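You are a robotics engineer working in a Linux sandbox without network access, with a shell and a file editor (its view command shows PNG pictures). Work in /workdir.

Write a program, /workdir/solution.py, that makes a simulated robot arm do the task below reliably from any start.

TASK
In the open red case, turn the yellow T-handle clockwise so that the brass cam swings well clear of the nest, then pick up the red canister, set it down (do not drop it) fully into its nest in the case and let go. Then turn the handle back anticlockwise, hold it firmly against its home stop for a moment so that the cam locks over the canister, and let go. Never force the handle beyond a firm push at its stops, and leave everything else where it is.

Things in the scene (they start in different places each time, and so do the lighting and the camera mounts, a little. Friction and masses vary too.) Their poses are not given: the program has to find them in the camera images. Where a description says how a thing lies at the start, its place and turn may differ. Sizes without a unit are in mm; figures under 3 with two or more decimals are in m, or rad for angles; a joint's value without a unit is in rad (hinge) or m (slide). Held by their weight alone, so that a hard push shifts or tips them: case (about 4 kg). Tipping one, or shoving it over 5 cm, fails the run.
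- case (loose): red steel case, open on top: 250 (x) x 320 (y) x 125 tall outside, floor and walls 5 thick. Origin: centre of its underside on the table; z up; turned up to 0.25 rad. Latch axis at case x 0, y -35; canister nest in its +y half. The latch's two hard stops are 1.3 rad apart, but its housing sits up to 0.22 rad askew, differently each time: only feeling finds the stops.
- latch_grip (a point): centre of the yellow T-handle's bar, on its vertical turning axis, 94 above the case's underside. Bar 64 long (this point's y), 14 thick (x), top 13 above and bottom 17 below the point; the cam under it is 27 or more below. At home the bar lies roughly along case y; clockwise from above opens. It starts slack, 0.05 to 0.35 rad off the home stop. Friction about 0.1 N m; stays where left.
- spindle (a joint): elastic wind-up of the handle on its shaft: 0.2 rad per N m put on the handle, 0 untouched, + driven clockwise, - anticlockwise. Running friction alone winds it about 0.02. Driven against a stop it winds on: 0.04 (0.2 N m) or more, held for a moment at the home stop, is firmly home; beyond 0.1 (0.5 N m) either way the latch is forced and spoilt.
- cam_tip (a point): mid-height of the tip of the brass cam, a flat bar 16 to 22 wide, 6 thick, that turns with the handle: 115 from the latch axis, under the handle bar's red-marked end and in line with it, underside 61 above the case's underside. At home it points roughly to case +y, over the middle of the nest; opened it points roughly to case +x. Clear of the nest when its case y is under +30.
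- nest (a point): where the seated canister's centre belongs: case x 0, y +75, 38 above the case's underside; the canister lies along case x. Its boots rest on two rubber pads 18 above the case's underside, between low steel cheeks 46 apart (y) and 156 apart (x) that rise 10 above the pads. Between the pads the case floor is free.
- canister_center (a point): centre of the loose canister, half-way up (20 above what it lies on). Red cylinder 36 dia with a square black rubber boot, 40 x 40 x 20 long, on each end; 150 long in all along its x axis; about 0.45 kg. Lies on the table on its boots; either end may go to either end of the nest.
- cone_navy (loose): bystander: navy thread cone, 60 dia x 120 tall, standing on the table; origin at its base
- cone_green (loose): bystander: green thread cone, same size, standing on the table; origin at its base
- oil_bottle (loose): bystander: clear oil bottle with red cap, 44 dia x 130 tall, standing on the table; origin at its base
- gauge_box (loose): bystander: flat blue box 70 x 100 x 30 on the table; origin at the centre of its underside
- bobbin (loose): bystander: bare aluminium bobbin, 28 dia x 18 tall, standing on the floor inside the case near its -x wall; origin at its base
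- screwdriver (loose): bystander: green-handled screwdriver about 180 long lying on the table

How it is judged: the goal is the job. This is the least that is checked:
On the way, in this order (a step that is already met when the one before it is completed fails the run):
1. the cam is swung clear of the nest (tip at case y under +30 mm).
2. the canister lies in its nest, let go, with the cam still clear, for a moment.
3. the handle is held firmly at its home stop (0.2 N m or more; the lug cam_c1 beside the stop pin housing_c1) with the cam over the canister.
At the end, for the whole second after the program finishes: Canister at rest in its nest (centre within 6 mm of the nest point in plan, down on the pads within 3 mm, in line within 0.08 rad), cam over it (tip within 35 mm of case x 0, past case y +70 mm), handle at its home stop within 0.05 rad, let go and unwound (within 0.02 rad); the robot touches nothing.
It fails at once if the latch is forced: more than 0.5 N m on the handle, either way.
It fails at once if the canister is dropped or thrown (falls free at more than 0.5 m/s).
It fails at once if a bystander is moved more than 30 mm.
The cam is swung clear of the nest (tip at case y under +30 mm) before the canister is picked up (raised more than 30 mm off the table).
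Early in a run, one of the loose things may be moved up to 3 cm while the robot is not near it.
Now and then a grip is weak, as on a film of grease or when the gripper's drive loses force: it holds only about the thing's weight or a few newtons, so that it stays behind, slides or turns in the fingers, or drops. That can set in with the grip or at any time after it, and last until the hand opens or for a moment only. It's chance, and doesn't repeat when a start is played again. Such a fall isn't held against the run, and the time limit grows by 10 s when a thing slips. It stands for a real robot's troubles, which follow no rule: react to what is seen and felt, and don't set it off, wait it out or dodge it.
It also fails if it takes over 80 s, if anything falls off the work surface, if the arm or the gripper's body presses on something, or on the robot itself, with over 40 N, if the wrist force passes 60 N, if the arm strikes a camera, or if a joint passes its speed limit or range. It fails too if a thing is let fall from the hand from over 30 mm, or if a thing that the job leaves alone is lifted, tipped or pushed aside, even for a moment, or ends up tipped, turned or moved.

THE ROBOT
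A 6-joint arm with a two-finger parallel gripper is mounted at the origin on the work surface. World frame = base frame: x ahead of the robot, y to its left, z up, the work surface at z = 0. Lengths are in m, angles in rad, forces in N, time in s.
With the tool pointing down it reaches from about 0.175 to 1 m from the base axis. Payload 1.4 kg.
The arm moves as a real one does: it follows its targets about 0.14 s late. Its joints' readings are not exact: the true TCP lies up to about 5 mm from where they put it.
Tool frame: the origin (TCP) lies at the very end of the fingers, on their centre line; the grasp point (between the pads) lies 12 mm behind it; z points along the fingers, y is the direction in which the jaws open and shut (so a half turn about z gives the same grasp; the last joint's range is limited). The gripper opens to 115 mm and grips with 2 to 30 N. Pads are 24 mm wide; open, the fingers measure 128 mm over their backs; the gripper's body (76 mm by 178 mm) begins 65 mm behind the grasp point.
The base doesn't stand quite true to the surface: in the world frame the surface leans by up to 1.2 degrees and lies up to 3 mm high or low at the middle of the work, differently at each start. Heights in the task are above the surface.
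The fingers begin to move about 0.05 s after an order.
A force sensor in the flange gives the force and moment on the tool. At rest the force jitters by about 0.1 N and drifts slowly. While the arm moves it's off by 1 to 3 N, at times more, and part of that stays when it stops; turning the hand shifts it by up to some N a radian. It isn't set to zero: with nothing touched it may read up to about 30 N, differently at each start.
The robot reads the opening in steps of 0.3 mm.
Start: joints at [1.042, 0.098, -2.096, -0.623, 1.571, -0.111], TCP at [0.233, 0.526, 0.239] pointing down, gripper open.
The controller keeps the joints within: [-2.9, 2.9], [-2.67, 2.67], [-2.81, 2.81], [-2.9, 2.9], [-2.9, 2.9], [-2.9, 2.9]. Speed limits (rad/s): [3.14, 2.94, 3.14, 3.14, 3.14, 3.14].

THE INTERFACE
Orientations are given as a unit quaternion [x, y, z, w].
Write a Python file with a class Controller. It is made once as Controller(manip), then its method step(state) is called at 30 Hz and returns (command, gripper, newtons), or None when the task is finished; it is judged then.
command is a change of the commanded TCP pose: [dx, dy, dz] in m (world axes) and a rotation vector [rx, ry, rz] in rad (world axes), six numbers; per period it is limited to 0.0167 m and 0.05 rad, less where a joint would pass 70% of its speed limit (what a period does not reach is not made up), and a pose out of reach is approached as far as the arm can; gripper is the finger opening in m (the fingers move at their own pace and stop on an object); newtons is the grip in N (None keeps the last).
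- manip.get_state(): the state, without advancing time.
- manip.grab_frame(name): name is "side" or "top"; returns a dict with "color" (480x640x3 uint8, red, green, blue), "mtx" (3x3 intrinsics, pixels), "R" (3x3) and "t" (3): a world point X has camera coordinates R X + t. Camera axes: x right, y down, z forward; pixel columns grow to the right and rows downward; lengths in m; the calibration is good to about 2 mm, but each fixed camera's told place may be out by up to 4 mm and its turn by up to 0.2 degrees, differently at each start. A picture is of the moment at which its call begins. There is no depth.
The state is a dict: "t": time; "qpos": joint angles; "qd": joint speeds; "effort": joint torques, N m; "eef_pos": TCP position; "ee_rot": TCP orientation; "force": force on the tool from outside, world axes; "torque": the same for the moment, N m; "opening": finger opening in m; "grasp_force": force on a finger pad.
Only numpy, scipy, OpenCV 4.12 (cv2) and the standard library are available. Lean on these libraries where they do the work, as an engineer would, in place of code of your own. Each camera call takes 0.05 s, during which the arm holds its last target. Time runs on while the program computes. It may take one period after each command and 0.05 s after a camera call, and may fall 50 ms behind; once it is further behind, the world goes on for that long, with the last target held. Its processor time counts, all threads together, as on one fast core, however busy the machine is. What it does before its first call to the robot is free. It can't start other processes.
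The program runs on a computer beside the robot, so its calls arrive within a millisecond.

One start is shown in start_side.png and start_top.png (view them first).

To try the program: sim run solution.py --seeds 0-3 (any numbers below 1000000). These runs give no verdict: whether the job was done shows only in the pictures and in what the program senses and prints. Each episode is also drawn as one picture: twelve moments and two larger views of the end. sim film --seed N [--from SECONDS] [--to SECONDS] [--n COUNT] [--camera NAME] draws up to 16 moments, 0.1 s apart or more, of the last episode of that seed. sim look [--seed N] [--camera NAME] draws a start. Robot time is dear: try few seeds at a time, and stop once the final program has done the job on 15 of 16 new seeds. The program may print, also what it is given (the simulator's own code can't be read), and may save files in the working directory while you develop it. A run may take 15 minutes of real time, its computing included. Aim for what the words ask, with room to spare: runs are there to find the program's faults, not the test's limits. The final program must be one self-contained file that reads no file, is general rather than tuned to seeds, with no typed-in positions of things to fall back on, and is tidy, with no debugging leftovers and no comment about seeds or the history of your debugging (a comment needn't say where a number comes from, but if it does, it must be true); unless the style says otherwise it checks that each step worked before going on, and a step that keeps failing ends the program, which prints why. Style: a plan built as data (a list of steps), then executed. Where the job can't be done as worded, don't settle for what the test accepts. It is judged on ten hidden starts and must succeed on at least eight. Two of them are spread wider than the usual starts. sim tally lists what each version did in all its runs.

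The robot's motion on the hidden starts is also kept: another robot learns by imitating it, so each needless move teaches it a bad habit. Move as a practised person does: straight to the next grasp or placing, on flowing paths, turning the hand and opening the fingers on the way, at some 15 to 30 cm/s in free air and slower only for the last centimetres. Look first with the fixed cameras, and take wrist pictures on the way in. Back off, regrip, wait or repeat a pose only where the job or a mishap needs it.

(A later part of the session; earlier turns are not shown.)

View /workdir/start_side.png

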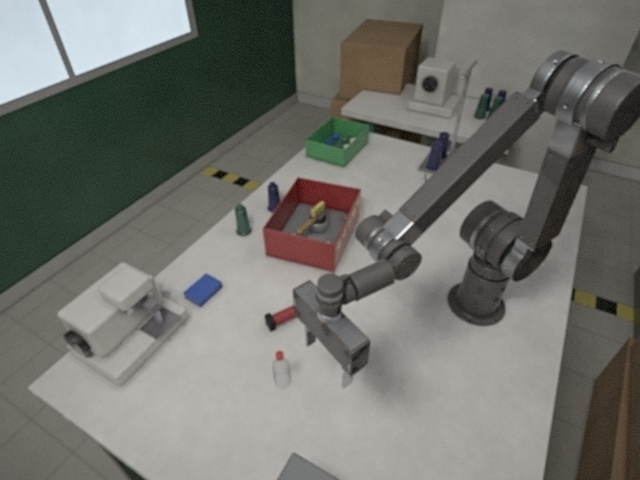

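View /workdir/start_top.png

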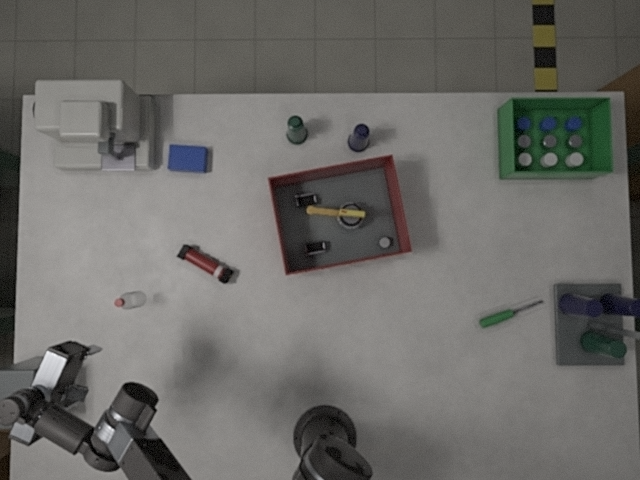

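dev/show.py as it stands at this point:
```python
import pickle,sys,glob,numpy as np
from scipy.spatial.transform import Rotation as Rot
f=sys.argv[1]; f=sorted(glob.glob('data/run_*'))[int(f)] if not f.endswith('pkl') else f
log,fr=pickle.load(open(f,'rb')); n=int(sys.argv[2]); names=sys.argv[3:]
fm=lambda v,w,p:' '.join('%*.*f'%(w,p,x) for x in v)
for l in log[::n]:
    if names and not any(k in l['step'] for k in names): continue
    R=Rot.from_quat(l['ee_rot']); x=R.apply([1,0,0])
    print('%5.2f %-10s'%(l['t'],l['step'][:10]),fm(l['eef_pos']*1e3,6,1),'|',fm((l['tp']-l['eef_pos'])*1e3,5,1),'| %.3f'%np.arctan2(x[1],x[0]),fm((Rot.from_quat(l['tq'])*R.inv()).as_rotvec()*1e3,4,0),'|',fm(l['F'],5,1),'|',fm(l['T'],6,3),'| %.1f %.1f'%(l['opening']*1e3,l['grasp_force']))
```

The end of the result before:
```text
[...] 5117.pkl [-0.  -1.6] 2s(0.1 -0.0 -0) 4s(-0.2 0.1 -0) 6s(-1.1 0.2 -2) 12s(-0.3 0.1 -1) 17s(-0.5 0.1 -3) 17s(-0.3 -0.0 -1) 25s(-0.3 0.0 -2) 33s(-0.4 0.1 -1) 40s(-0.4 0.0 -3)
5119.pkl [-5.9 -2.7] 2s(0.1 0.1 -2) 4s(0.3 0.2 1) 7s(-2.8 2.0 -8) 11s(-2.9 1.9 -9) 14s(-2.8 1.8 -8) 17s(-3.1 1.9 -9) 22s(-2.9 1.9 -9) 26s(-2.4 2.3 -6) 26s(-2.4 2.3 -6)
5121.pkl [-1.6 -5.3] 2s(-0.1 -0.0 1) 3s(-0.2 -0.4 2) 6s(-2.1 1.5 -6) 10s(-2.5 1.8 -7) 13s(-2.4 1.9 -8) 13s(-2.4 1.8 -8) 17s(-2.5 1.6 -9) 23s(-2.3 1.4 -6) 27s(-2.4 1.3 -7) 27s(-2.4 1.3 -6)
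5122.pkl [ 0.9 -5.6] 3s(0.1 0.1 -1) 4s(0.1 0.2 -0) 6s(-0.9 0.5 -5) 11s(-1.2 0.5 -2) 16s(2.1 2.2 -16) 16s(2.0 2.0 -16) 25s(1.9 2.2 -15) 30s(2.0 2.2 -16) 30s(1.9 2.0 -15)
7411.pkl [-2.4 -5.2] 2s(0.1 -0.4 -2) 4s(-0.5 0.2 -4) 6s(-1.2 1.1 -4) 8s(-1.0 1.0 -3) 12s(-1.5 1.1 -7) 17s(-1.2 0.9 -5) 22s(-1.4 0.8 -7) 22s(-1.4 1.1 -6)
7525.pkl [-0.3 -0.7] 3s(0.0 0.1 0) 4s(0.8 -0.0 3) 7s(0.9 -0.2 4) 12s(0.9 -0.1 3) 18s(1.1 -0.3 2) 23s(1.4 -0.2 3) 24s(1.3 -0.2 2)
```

```bash
cd /workdir; python3 - <<'E'
import pickle,numpy as np,cv2
out=[]
for f in ('5117','5122','5119','5121'):
    import glob
    log,fr=pickle.load(open(glob.glob('data/run*_%s.pkl'%f)[0],'rb'))
    L=[x for x in fr if x[0]=='top' and x[1]>12.5][:1]
    out.append(cv2.resize(L[0][2]['color'][150:370,150:480,::-1],None,fx=2.5,fy=2.5))
cv2.imwrite('dev/z.png',np.vstack([np.hstack(out[:2]),np.hstack(out[2:])]))
E
python3 dev/show.py data/run_1799214216_5122.pkl 1 | awk '$1>13.1&&$1<14.2'; echo;python3 dev/show.py data/run_1799214216_5122.pkl 4 | awk '$1>17&&$1<25'; echo; python3 dev/show.py data/run_1799214216_5119.pkl 3 | awk '$1>11.2&&$1<15.5';
```

View /workdir/dev/z.png

```text
13.12 carry       574.9  -23.1  132.4 |  -1.1  -6.8 -46.2 | 0.175    1    9    3 |  -0.2  -0.2  -3.2 | -0.227 -0.020 -0.007 | 35.4 30.0
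13.15 carry       574.9  -25.8  123.7 |  -1.0  -4.2 -44.2 | 0.175    1    8    3 |   0.2   0.4  -3.7 | -0.214 -0.052 -0.004 | 35.4 30.0
13.18 carry       574.6  -27.5  114.5 |  -0.7  -2.5 -40.8 | 0.175    0    7    3 |   0.5   0.6  -3.7 | -0.200 -0.043  0.006 | 35.4 30.0
13.22 carry       574.0  -28.4  105.1 |  -0.2  -1.5 -36.3 | 0.175   -0    4    3 |   0.2   0.3  -4.6 | -0.179 -0.038 -0.001 | 35.4 30.0
13.25 carry       573.3  -28.8   95.9 |   0.5  -1.1 -31.4 | 0.175   -1    1    2 |  -0.6   0.5  -1.9 | -0.102  0.055 -0.005 | 36.1 0.5
13.28 carry       573.2  -29.0   88.0 |   0.7  -0.9 -27.0 | 0.176   -1    0    2 |  -0.4   0.0   0.6 | -0.008 -0.001  0.008 | 39.1 0.0
13.32 carry       573.1  -29.0   80.9 |   0.8  -0.9 -23.0 | 0.176   -1   -0    1 |  -1.0  -0.1  -0.2 | -0.012 -0.002 -0.001 | 42.1 0.0
13.35 carry       573.0  -29.0   74.8 |   0.8  -0.9 -19.4 | 0.176   -1   -1    1 |  -0.3   0.5  -0.7 | -0.011  0.004 -0.005 | 43.5 0.0
13.38 carry       573.1  -30.3   69.8 |   0.8   0.4 -16.6 | 0.177    4   -1    1 |  -0.0 -30.6  20.5 | -5.377 -0.761  0.202 | 43.8 14.5
13.42 carry       574.2  -29.8   66.4 |  -0.3  -0.2 -15.0 | 0.176    1    3    1 |  -8.3   1.9  10.0 |  0.063  1.448 -0.034 | 41.1 4.3
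13.45 carry       574.7  -29.9   63.4 |  -0.8  -0.0 -13.6 | 0.176    1    4    1 |  -9.8  -2.3  27.2 | -0.609  1.871 -0.023 | 37.4 13.2
13.48 carry       576.0  -32.0   62.1 |  -2.1   2.1 -13.6 | 0.175   10    9    2 | -28.6  -9.6  54.1 | -1.966  5.254 -0.029 | 32.7 26.4
13.52 carry       577.7  -33.2   61.7 |  -1.9   1.6  -6.6 | 0.175   13   15    3 | -22.2 -10.3  51.1 | -1.939  4.067 -0.023 | 27.6 24.6
13.55 carry       579.4  -33.4   61.6 |  -1.7   0.2   0.1 | 0.174   12   21    3 | -18.7  -8.5  49.5 | -1.535  3.418  0.019 | 22.6 23.8
13.58 carry       580.7  -33.5   61.5 |   0.0   0.0   0.0 | 0.174   11   25    3 | -19.3  -6.9  51.4 | -1.054  3.525  0.078 | 17.5 24.6
13.62 carry       581.1  -33.1   61.5 |  -0.4  -0.4   0.0 | 0.175    8   24    3 | -16.5  -2.9  41.9 | -0.201  3.029  0.128 | 12.1 20.1
13.65 carry       580.9  -32.5   61.9 |  -0.3  -1.0  -0.4 | 0.176    3   20    2 |  -3.8   0.9  22.3 |  0.314  0.547  0.046 | 6.7 10.3
13.68 carry       580.6  -31.8   62.5 |   0.1  -1.7  -1.0 | 0.176   -1   14    1 |   0.3   3.5   6.5 |  0.603 -0.147 -0.004 | 5.4 3.3
13.72 carry       580.5  -32.0   63.2 |   0.2  -1.5  -1.7 | 0.177   -1    9    1 |  -0.4   0.6   2.3 |  0.160  0.100  0.003 | 8.1 1.2
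13.75 carry       580.7  -32.2   63.8 |  -0.1  -1.2  -2.3 | 0.177   -1    7    0 |  -0.5  -0.1  -0.3 | -0.020 -0.000  0.001 | 12.5 0.0
13.78 carry       581.1  -32.4   64.2 |  -0.5  -1.1  -2.7 | 0.177   -0    7    0 |  -0.3   0.8   0.0 | -0.012 -0.011  0.005 | 16.9 0.0
13.82 carry       581.3  -32.4   64.3 |  -0.6  -1.1  -2.8 | 0.177   -0    7    0 |  -0.2   0.7  -0.6 | -0.013 -0.024  0.007 | 21.9 0.0
13.85 carry       581.2  -32.4   64.3 |  -0.6  -1.0  -2.7 | 0.177   -0    6    0 |  -0.5   0.5  -0.1 | -0.011 -0.016  0.010 | 27.3 0.0
13.88 carry       581.0  -32.4   64.1 |  -0.4  -1.1  -2.6 | 0.177   -0    5    0 |  -0.7   0.5  -0.2 | -0.013 -0.003  0.005 | 32.4 0.0
13.92 carry       580.9  -32.4   63.8 |  -0.2  -1.1  -2.3 | 0.177   -0    5    0 |  -0.3   0.5  -0.4 | -0.011 -0.007 -0.002 | 37.7 0.0
13.95 carry       580.8  -32.4   63.6 |  -0.1  -1.1  -2.1 | 0.177   -0    4    0 |  -0.5   0.6  -0.3 | -0.001 -0.015 -0.004 | 42.8 0.0
13.98 carry       580.7  -32.4   63.3 |   0.0  -1.1  -1.2 | 0.177   -0    3   -0 |  -0.3   0.8   0.0 | -0.003  0.004  0.005 | 47.5 0.0
14.02 carry       580.6  -32.4   63.1 |   0.1  -1.1   0.2 | 0.177   -0    3   -0 |  -0.3   0.6  -0.2 | -0.007  0.007  0.001 | 49.9 0.0
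14.05 carry       580.6  -32.4   62.9 |   0.1  -1.1   2.6 | 0.177   -0    3   -0 |  -0.0   0.7  -0.2 | -0.001 -0.010  0.008 | 50.9 0.0
14.08 carry       580.5  -32.4   62.8 |   0.1  -1.1   5.8 | 0.177   -1    2   -0 |  -0.0   0.7  -0.1 | -0.004 -0.011 -0.001 | 51.6 0.0
14.12 carry       580.4  -32.4   62.8 |   0.3  -1.1   9.8 | 0.177   -1    1   -0 |   0.1   0.6  -0.3 | -0.007 -0.021  0.001 | 51.6 0.0
14.15 carry       580.1  -32.4   63.0 |   0.6  -1.1  14.5 | 0.177   -1   -1    0 |   0.2   0.6  -0.3 | -0.008 -0.012  0.001 | 51.9 0.0
14.18 carry       579.7  -32.4   63.8 |   1.0  -1.1  19.5 | 0.177   -1   -2    0 |  -0.3   0.6  -0.9 | -0.009 -0.009 -0.002 | 51.9 0.0

17.07 reach_cani  361.6  -32.8  165.6 |  46.1  -0.1  -0.0 | 0.173   -1   -3   -5 |  -0.3   0.3   0.1 | -0.003 -0.006  0.001 | 0.3 0.0
17.20 reach_cani  398.9  -32.7  165.0 |  46.1  -0.0   0.5 | 0.169   -1   -4   -6 |   0.4   0.1  -0.2 |  0.005  0.003  0.001 | 0.3 0.0
17.33 reach_cani  436.4  -32.6  165.2 |  45.9   0.0   0.3 | 0.163   -1   -3   -7 |   0.2   0.3  -0.4 | -0.007  0.003  0.001 | 0.3 0.0
17.47 reach_cani  473.9  -32.5  165.3 |  45.7   0.1  -0.0 | 0.157   -1   -2   -6 |   0.2  -0.3  -0.5 |  0.004  0.008 -0.000 | 0.3 0.0
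17.60 reach_cani  511.8  -32.5  165.4 |  43.0   0.3  -9.4 | 0.151    0    1   -4 |  -1.1   0.0   0.1 |  0.004  0.001  0.006 | 0.3 0.0
17.73 reach_cani  548.5  -32.6  159.9 |  26.9   0.5 -26.8 | 0.148    1    4   -1 |   0.5   1.1   0.8 |  0.016 -0.055  0.001 | 0.3 0.0
17.87 reach_cani  573.5  -32.7  140.2 |   7.2   0.6 -35.2 | 0.146    1    6    0 |  -0.2  -0.3   1.6 |  0.011 -0.042 -0.014 | 0.3 0.0
18.00 reach_cani  580.2  -32.3  110.1 |   0.5   0.2 -21.1 | 0.146   -0   -1    1 |   1.0  -0.5   0.2 |  0.007 -0.002  0.003 | 0.3 0.0
18.13 reach_cani  579.7  -32.0   89.9 |   1.0  -0.1  -9.1 | 0.145   -1   -5    1 |   0.5  -0.0   0.4 |  0.009  0.006 -0.001 | 0.3 0.0
18.27 reach_cani  580.6  -31.9   82.6 |   0.1  -0.2  -5.2 | 0.145   -0   -0    1 |   0.1  -0.3   0.5 |  0.016  0.008  0.004 | 0.3 0.0
18.40 reach_cani  581.5  -31.7   80.0 |  -0.8  -0.2  -4.4 | 0.146    0    4    1 |   0.4   0.1  -0.2 | -0.007  0.001 -0.009 | 0.3 0.0
18.53 reach_cani  581.7  -31.4   78.6 |  -1.0  -0.3  -4.7 | 0.146    1    5    0 |   0.4  -0.0   0.3 | -0.003  0.009 -0.004 | 0.3 0.0
18.67 reach_cani  581.5  -31.1   76.5 |  -0.9  -0.4  -4.3 | 0.146    0    4    0 |   0.3  -0.1   0.5 | -0.006  0.004 -0.001 | 0.3 0.0
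18.80 reach_cani  581.2  -30.9   74.2 |  -0.6  -0.5  -3.7 | 0.146    0    3    0 |   0.2  -0.0   0.3 | -0.006  0.006 -0.006 | 0.3 0.0
18.93 reach_cani  581.1  -30.7   72.2 |  -0.5  -0.5  -3.4 | 0.146   -0    3    0 |   0.3  -0.0   0.1 |  0.005  0.009 -0.011 | 0.3 0.0
19.07 reach_cani  581.0  -30.5   70.4 |  -0.5  -0.5  -3.4 | 0.146   -0    3    0 |   0.2  -0.1   0.2 | -0.007 -0.004 -0.012 | 0.3 0.0
19.20 reach_cani  581.0  -30.3   68.6 |  -0.5  -0.5  -3.3 | 0.146   -0    3    0 |   0.0  -0.4   0.3 | -0.005 -0.001 -0.002 | 0.3 0.0
19.33 reach_cani  580.9  -30.2   66.9 |  -0.5  -0.5  -3.3 | 0.146   -0    3    0 |   0.2  -0.1   0.3 | -0.008  0.005 -0.006 | 0.3 0.0
19.47 reach_cani  580.9  -30.0   65.2 |  -0.4  -0.5  -3.3 | 0.146   -0    3    0 |  -0.0   0.0   0.6 | -0.004 -0.003 -0.010 | 0.3 0.0
19.60 reach_cani  580.9  -29.8   63.4 |  -0.4  -0.5  -3.3 | 0.146   -0    3    0 |  -0.0   0.3  -0.0 | -0.002 -0.014 -0.007 | 0.3 0.0
19.73 reach_cani  580.9  -29.6   61.7 |  -0.5  -0.5  -3.3 | 0.146   -0    3    0 |   0.2  -0.1   0.3 | -0.008  0.006 -0.002 | 0.3 0.0
19.87 reach_cani  581.0  -29.4   60.2 |  -0.6  -0.5   4.0 | 0.146   -0    3    0 |  -2.1  -0.0   4.9 |  0.097  0.457  0.041 | 0.3 2.3
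20.00 reach_cani  580.5  -29.3   60.8 |  -0.1  -0.7   3.4 | 0.146   -0    1    0 |   0.2   0.1  -0.5 | -0.008  0.015  0.005 | 0.3 0.0
20.13 reach_cani  581.0  -29.3   65.0 |  -0.6  -0.7  -0.8 | 0.146    0    3    0 |   0.2  -0.0  -0.0 | -0.013 -0.009 -0.001 | 4.0 0.0
20.27 reach_cani  580.9  -29.2   65.4 |  -0.5  -0.7  -1.3 | 0.146   -0    3    0 |  -0.1   0.1  -0.3 | -0.019  0.001 -0.008 | 22.9 0.0
20.40 reach_cani  580.8  -29.2   65.4 |  -0.4  -0.8  -1.2 | 0.146   -0    3    0 |   0.0  -0.1  -0.6 | -0.022 -0.009  0.003 | 43.8 0.0
20.53 reach_cani  580.8  -29.2   65.3 |  -0.4  -0.4  -4.6 | 0.146   -0    3    0 |   0.1  -0.2  -0.3 | -0.010 -0.009 -0.010 | 51.6 0.0
20.67 reach_cani  581.1  -29.0   63.6 |  -0.8  -0.2  -6.3 | 0.146    0    4    0 |   0.6   0.2   0.1 | -0.009 -0.005 -0.005 | 51.9 0.0
20.80 reach_cani  580.8  -28.6   59.4 |  -0.5  -0.3  -5.5 | 0.146   -0    3    0 |  -0.0   0.2  -0.0 | -0.001  0.002 -0.006 | 51.9 0.0
20.93 reach_cani  580.5  -28.3   55.5 |  -0.3  -0.3  -5.0 | 0.146   -0    2    0 |   0.2  -0.2   0.4 |  0.002 -0.000  0.003 | 51.9 0.0
21.07 reach_cani  580.5  -27.9   52.2 |  -0.4  -0.3  -5.2 | 0.146   -0    2    0 |   0.2  -0.0   0.4 | -0.005  0.005  0.003 | 51.9 0.0
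21.20 reach_cani  580.6  -27.6   48.9 |  -0.5  -0.3  -5.3 | 0.146   -0    3    0 |   0.2   0.2   0.2 | -0.010  0.006 -0.016 | 51.9 0.0
21.33 reach_cani  580.5  -27.2   45.5 |  -0.4  -0.3  -5.3 | 0.146    0    3    0 |   0.5  -0.2   0.3 | -0.006  0.006 -0.006 | 51.9 0.0
21.47 reach_cani  580.3  -26.8   42.0 |  -0.4  -0.3  -5.3 | 0.146   -0    2    0 |   0.2  -0.3   0.1 |  0.000  0.002  0.003 | 51.9 0.0
21.60 reach_cani  580.2  -26.5   38.5 |  -0.2  -0.4  -4.3 | 0.146   -0    2    0 |   0.3   0.3  -0.0 | -0.007 -0.002 -0.005 | 51.9 0.0
21.73 reach_cani  579.8  -26.1   35.3 |   0.0   0.0   0.0 | 0.146   -0    1    0 |   0.7   0.4   0.3 | -0.001 -0.004 -0.009 | 51.9 0.0
21.87 grip_canis  579.8  -25.7   35.0 |   0.0  -0.4   0.3 | 0.146   -0    1    0 |   0.2  -0.5   0.0 |  0.001  0.009  0.006 | 48.5 0.0
22.00 grip_canis  580.2  -25.8   36.1 |  -0.4  -0.4  -0.8 | 0.146    1    2    0 |   1.1  -2.5  -3.0 | -0.491 -0.138  0.045 | 35.4 30.0
22.13 carry       580.1  -25.6   36.2 |  -0.3  -0.6   3.2 | 0.146    1    2    0 |   1.0  -2.3  -3.4 | -0.438 -0.157  0.026 | 35.4 30.0
22.27 carry       578.7  -25.1   37.8 |   1.0  -1.2  19.3 | 0.146   -2   -3    0 |   0.2  -0.0  -6.0 | -0.117 -0.039  0.002 | 35.4 30.0
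22.40 carry       578.1  -25.0   51.6 |   0.7  -1.9  19.7 | 0.147   -2   -5   20 |   0.2   0.3  -6.0 | -0.115 -0.027 -0.008 | 35.4 30.0
22.53 carry       580.2  -25.5   71.7 |  -3.1  -2.7  -6.0 | 0.162   -0    7    5 |   0.9   0.3  -4.5 | -0.088 -0.032  0.007 | 35.4 30.0
22.67 carry       580.5  -26.7   73.4 |  -3.6  -1.6 -19.6 | 0.168    2   13   -0 |   1.1  -0.1  -3.5 | -0.107 -0.058 -0.009 | 35.4 30.0
22.80 carry       576.5  -27.0   56.6 |   0.4  -1.3  -8.9 | 0.168   -1    0   -0 |   0.9  -0.2  -5.6 | -0.117 -0.007 -0.003 | 35.4 30.0
22.93 set_down    574.8  -27.0   46.2 |   2.0  -1.3  -0.9 | 0.168   -2   -6    0 |  -0.0  -0.3  -0.0 |  0.003 -0.024 -0.002 | 35.4 30.0
23.07 set_down    575.9  -27.2   45.2 |   1.0  -1.0  -2.3 | 0.168   -1   -1    0 |  -0.6  -0.2   0.9 |  0.002  0.004 -0.002 | 35.4 30.0
23.20 set_down    577.5  -27.5   45.3 |  -0.6  -0.8  -4.7 | 0.168    0    4    0 |  -0.3   0.1   0.9 |  0.019 -0.050  0.015 | 35.4 30.0
23.33 set_down    577.6  -27.6   42.9 |  -0.8  -0.7  -4.7 | 0.168    0    4    0 |   0.3   0.1   1.6 |  0.042 -0.140 -0.008 | 35.4 30.0
23.47 set_down    577.7  -27.6   40.4 |  -0.8  -0.7  -4.5 | 0.168    0    4    0 |   1.0   0.2   1.4 |  0.059 -0.240 -0.020 | 35.4 30.0
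23.60 set_down    577.8  -27.6   38.0 |  -0.9  -0.7  -4.4 | 0.168    0    4    0 |   2.2   0.1   1.8 |  0.089 -0.318 -0.032 | 35.4 30.0
23.73 set_down    577.8  -27.6   35.7 |  -0.9  -0.7  -4.1 | 0.168   -0    4    0 |   0.3  -0.3   5.8 |  0.181 -0.106 -0.008 | 35.4 30.0
23.87 release     578.1  -27.7   34.8 |  -0.1   0.1   0.6 | 0.168    0    5    0 |  -0.7   0.3   6.2 |  0.149  0.042  0.006 | 39.1 0.0
24.00 return_to_  578.5  -27.8   36.0 |  -0.6   0.2   3.4 | 0.167    0    3    1 |   0.2  -0.0  -0.3 |  0.001 -0.009 -0.004 | 50.9 0.0
24.13 return_to_  578.2  -27.6   38.8 |  -0.2  -0.1  18.3 | 0.167   -0    1    1 |   0.0   0.1  -0.9 | -0.009  0.002 -0.003 | 51.9 0.0
24.27 return_to_  577.6  -27.2   52.9 |   0.5  -1.4  36.1 | 0.167   -1   -2    2 |   0.1  -0.1   0.3 |  0.002 -0.004  0.002 | 51.9 0.0
24.40 return_to_  577.2  -27.5   81.5 |   2.6 -12.5  40.7 | 0.174  -18  -10   79 |  -0.0   0.5   0.6 |  0.017  0.007 -0.007 | 51.9 0.0
24.53 return_to_  580.1  -36.1  117.9 |   3.5 -27.9  21.3 | 0.243  -31   -8  145 |  -0.1  -0.1   0.2 |  0.014  0.001  0.007 | 51.9 0.0
24.67 return_to_  585.3  -57.6  142.1 |   3.8 -41.9  -1.7 | 0.368  -39   -2  182 |   1.0  -1.3   1.0 |  0.030  0.015 -0.014 | 51.9 0.0
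24.80 return_to_  590.3  -90.0  147.0 |   3.2 -37.5 -18.9 | 0.517  -24    3  112 |   1.5  -0.9   1.0 |  0.003  0.022  0.006 | 51.9 0.0
24.93 return_to_  594.9 -120.1  137.1 |   0.2 -17.0 -30.5 | 0.606   -4   10   27 |   2.5  -2.2   1.1 | -0.017  0.025  0.008 | 51.9 0.0

11.22 carry       404.4  220.4   48.2 |   3.9   1.4  48.2 | -0.591    6  -15    0 |   1.1   0.4  -5.6 | -0.070  0.047 -0.006 | 35.4 30.0
11.32 carry       405.4  220.8   75.6 |   5.7  -1.4  48.4 | -0.591    5  -12    0 |   0.3   0.2  -4.5 | -0.081  0.029 -0.008 | 35.4 30.0
11.42 carry       406.6  220.1  104.8 |  13.3  -9.1  41.6 | -0.590    4   -8    8 |   0.6  -0.4  -3.7 | -0.014  0.119  0.012 | 35.4 30.0
11.52 carry       412.3  216.0  132.1 |  -4.6   3.2 -17.9 | -0.585    2   -1    4 |  -0.3  -1.0  -3.6 | -0.220  0.132  0.000 | 35.7 12.0
11.62 carry       420.0  217.8  141.9 | -12.4   1.3 -31.7 | -0.586  -10   34    4 |   2.5   0.2   1.0 |  0.041 -0.278 -0.011 | 35.7 12.0
11.72 carry       409.5  218.2  118.0 |  -1.8   1.0 -19.8 | -0.583   -1    4    1 |  -0.6   1.1 -10.9 | -0.035  0.392  0.026 | 35.7 12.0
11.82 carry       404.4  217.5  102.3 |   3.3   1.7 -24.1 | -0.582    4  -10    0 |   0.0  -0.1  -4.3 | -0.068  0.159  0.001 | 35.7 12.0
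11.92 carry       407.0  218.5   90.6 |   0.6   0.7 -38.4 | -0.582    0    0    1 |   0.8   0.1  -2.7 | -0.056  0.042  0.007 | 35.7 12.0
12.02 carry       407.8  218.8   69.6 |  -0.2   0.4 -37.5 | -0.582   -1    3    1 |   0.2   0.6  -3.8 | -0.037  0.021 -0.008 | 35.7 12.0
12.12 carry       405.5  218.0   43.2 |   2.2   1.2 -23.7 | -0.582    3   -7    1 |   0.9   0.5  -4.5 | -0.071  0.074 -0.003 | 35.7 12.0
12.22 carry       403.4  217.3   23.1 |   4.2   1.9 -11.2 | -0.582    5  -14    1 |  -0.1   0.5  -4.7 | -0.071  0.101  0.000 | 35.7 12.0
12.32 carry       405.4  216.8   14.2 |  -0.6   0.1   2.2 | -0.583    7   -4    1 |  -7.2 -10.6  23.1 | -1.734  1.088 -0.011 | 35.7 12.0
12.42 carry       404.2  217.0   11.3 |   0.6  -0.2   5.1 | -0.582    4   -8    1 |   1.9   1.3  -0.2 |  0.246 -0.358 -0.013 | 39.1 0.0
12.52 carry       403.5  216.6   14.4 |   1.3   0.2   2.0 | -0.582    2   -4    0 |   2.0   0.9  -0.8 |  0.213 -0.369 -0.012 | 52.9 0.0
12.62 carry       404.5  217.0   17.0 |   0.3  -0.1  -0.6 | -0.582    1    1   -0 |   2.2   0.7  -0.8 |  0.223 -0.386 -0.016 | 64.0 0.0
12.72 reach_cani  404.7  217.0   17.4 |   0.2   0.2   0.1 | -0.582    1    1   -1 |   2.0   0.7  -1.1 |  0.213 -0.382 -0.006 | 65.7 0.0
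12.82 reach_cani  404.7  217.0   17.4 |   0.3   0.2  -1.2 | -0.582    1    1   -1 |  -0.2  -0.1  -0.0 |  0.003  0.005 -0.004 | 66.1 0.0
12.92 reach_cani  404.9  217.1   17.4 |  -0.0   0.1  -2.6 | -0.583    0    1    0 |  -0.3   0.3   0.5 |  0.005  0.004  0.002 | 66.1 0.0
13.02 reach_cani  405.4  217.3   16.9 |  -0.4  -0.0  -3.3 | -0.583    0    2    0 |  -0.4   0.2   0.7 |  0.010  0.015 -0.008 | 66.1 0.0
13.12 reach_cani  405.3  217.2   15.3 |  -0.4  -0.0  -3.0 | -0.583    0    2    0 |  -0.3  -0.1   0.6 |  0.002  0.019 -0.002 | 66.1 0.0
13.22 reach_cani  405.0  217.1   13.5 |  -0.1   0.1  -2.5 | -0.583    1    1    1 |  -0.7  -0.2   0.7 |  0.006  0.029  0.002 | 66.1 0.0
13.32 reach_cani  405.0  217.1   12.1 |  -0.0   0.1  -2.4 | -0.583    1    0    1 |  -0.3   0.1   0.9 |  0.011  0.020 -0.002 | 66.1 0.0
13.42 reach_cani  405.1  217.1   10.9 |  -0.1   0.1  -2.4 | -0.583    1    1    1 |  -0.3   0.0   0.3 |  0.017  0.013 -0.012 | 66.1 0.0
13.52 reach_cani  405.1  217.2    9.6 |  -0.2   0.1  -2.5 | -0.583    1    1    1 |  -0.2   0.1   0.7 |  0.015  0.037 -0.013 | 66.1 0.0
13.62 reach_cani  405.1  217.2    8.4 |  -0.1  -0.0  -2.5 | -0.583    1    1    0 |  -0.2  -0.1   0.6 |  0.013  0.024 -0.005 | 66.1 0.0
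13.72 reach_cani  405.1  217.3    7.1 |  -0.1  -0.1  -2.5 | -0.583    1    1    0 |  -0.4   0.1   1.3 |  0.007  0.035 -0.001 | 66.1 0.0
13.82 reach_cani  405.2  217.3    6.6 |  -0.2  -0.1   8.0 | -0.584    0    3    1 | -10.1  -3.2  22.0 | -0.874  2.169 -0.097 | 66.1 10.7
13.92 grip_canis  404.3  217.1    9.9 |   0.7   0.2   4.7 | -0.583    3   -4    1 |  -0.9   0.2   0.1 | -0.014  0.043 -0.000 | 66.1 0.0
14.02 grip_canis  406.3  217.7   15.8 |  -1.4  -0.5  -1.2 | -0.583   -0    5    1 |  -0.1   0.2   0.7 |  0.012 -0.008 -0.000 | 58.3 0.0
14.12 grip_canis  406.2  217.7   16.2 |  -1.2  -0.4  -1.7 | -0.583   -0    5    0 |  -0.4   0.0   0.1 | -0.006  0.003 -0.002 | 43.5 0.0
14.22 grip_canis  405.7  217.2   15.7 |  -0.8  -0.0  -1.2 | -0.583    2    4    1 |  -0.4  -3.2   7.6 | -0.590  0.032 -0.058 | 35.4 30.0
14.37 carry       405.6  217.3   15.6 |  -0.7  -0.2   0.8 | -0.583    1    3    0 |   0.1  -1.8   2.0 | -0.305 -0.002 -0.020 | 35.4 25.6
14.47 carry       405.2  217.5   15.4 |   0.1  -0.0   0.0 | -0.583    0    1    0 |   2.3   1.1  -0.3 |  0.164 -0.391 -0.030 | 35.7 17.8
14.57 carry       404.8  217.4   15.3 |   0.5   0.0   0.1 | -0.583    1   -1   -0 |   0.4   0.1  -0.3 | -0.012  0.008 -0.026 | 39.1 0.0
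14.67 carry       404.7  217.4   15.2 |   0.6   0.1   0.2 | -0.583    1   -1   -0 |   0.2   0.2  -0.4 | -0.014  0.012 -0.018 | 52.9 0.0
14.77 carry       404.8  217.4   15.3 |   0.5   0.1   0.2 | -0.583    1   -1   -0 |   0.2   0.2   0.0 | -0.003 -0.000 -0.009 | 64.0 0.0
14.87 reach_cani  404.9  217.4   15.5 |   0.0   0.4   1.4 | -0.583    1   -0    0 |   0.1  -0.0   0.0 | -0.000  0.010 -0.008 | 65.7 0.0
14.97 reach_cani  405.0  217.5   16.0 |  -0.3   0.4   0.8 | -0.583    1   -0    0 |  -0.0  -0.2  -0.1 | -0.002 -0.005  0.016 | 66.1 0.0
15.07 reach_cani  405.4  218.1   17.6 |  -0.6  -0.2  -2.1 | -0.583    0    2   -0 |  -0.4   0.3   0.4 |  0.016 -0.003  0.010 | 66.1 0.0
15.17 reach_cani  405.4  218.3   17.6 |  -0.7  -0.4  -3.5 | -0.583    0    3   -0 |  -0.3   0.2   0.7 |  0.013  0.000  0.013 | 66.1 0.0
15.27 reach_cani  405.1  218.2   16.3 |  -0.4  -0.2  -3.4 | -0.583    0    2   -0 |  -0.1   0.3   0.7 |  0.013  0.006 -0.013 | 66.1 0.0
15.37 reach_cani  404.3  217.9   14.2 |   0.4   0.0  -2.6 | -0.583    1    0    0 |  -0.0   0.4   0.9 |  0.012  0.018  0.005 | 66.1 0.0
15.47 reach_cani  404.2  217.9   12.5 |   0.5   0.1  -2.3 | -0.583    1   -0    0 |   0.0  -0.0   1.0 |  0.016  0.019  0.002 | 66.1 0.0
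```

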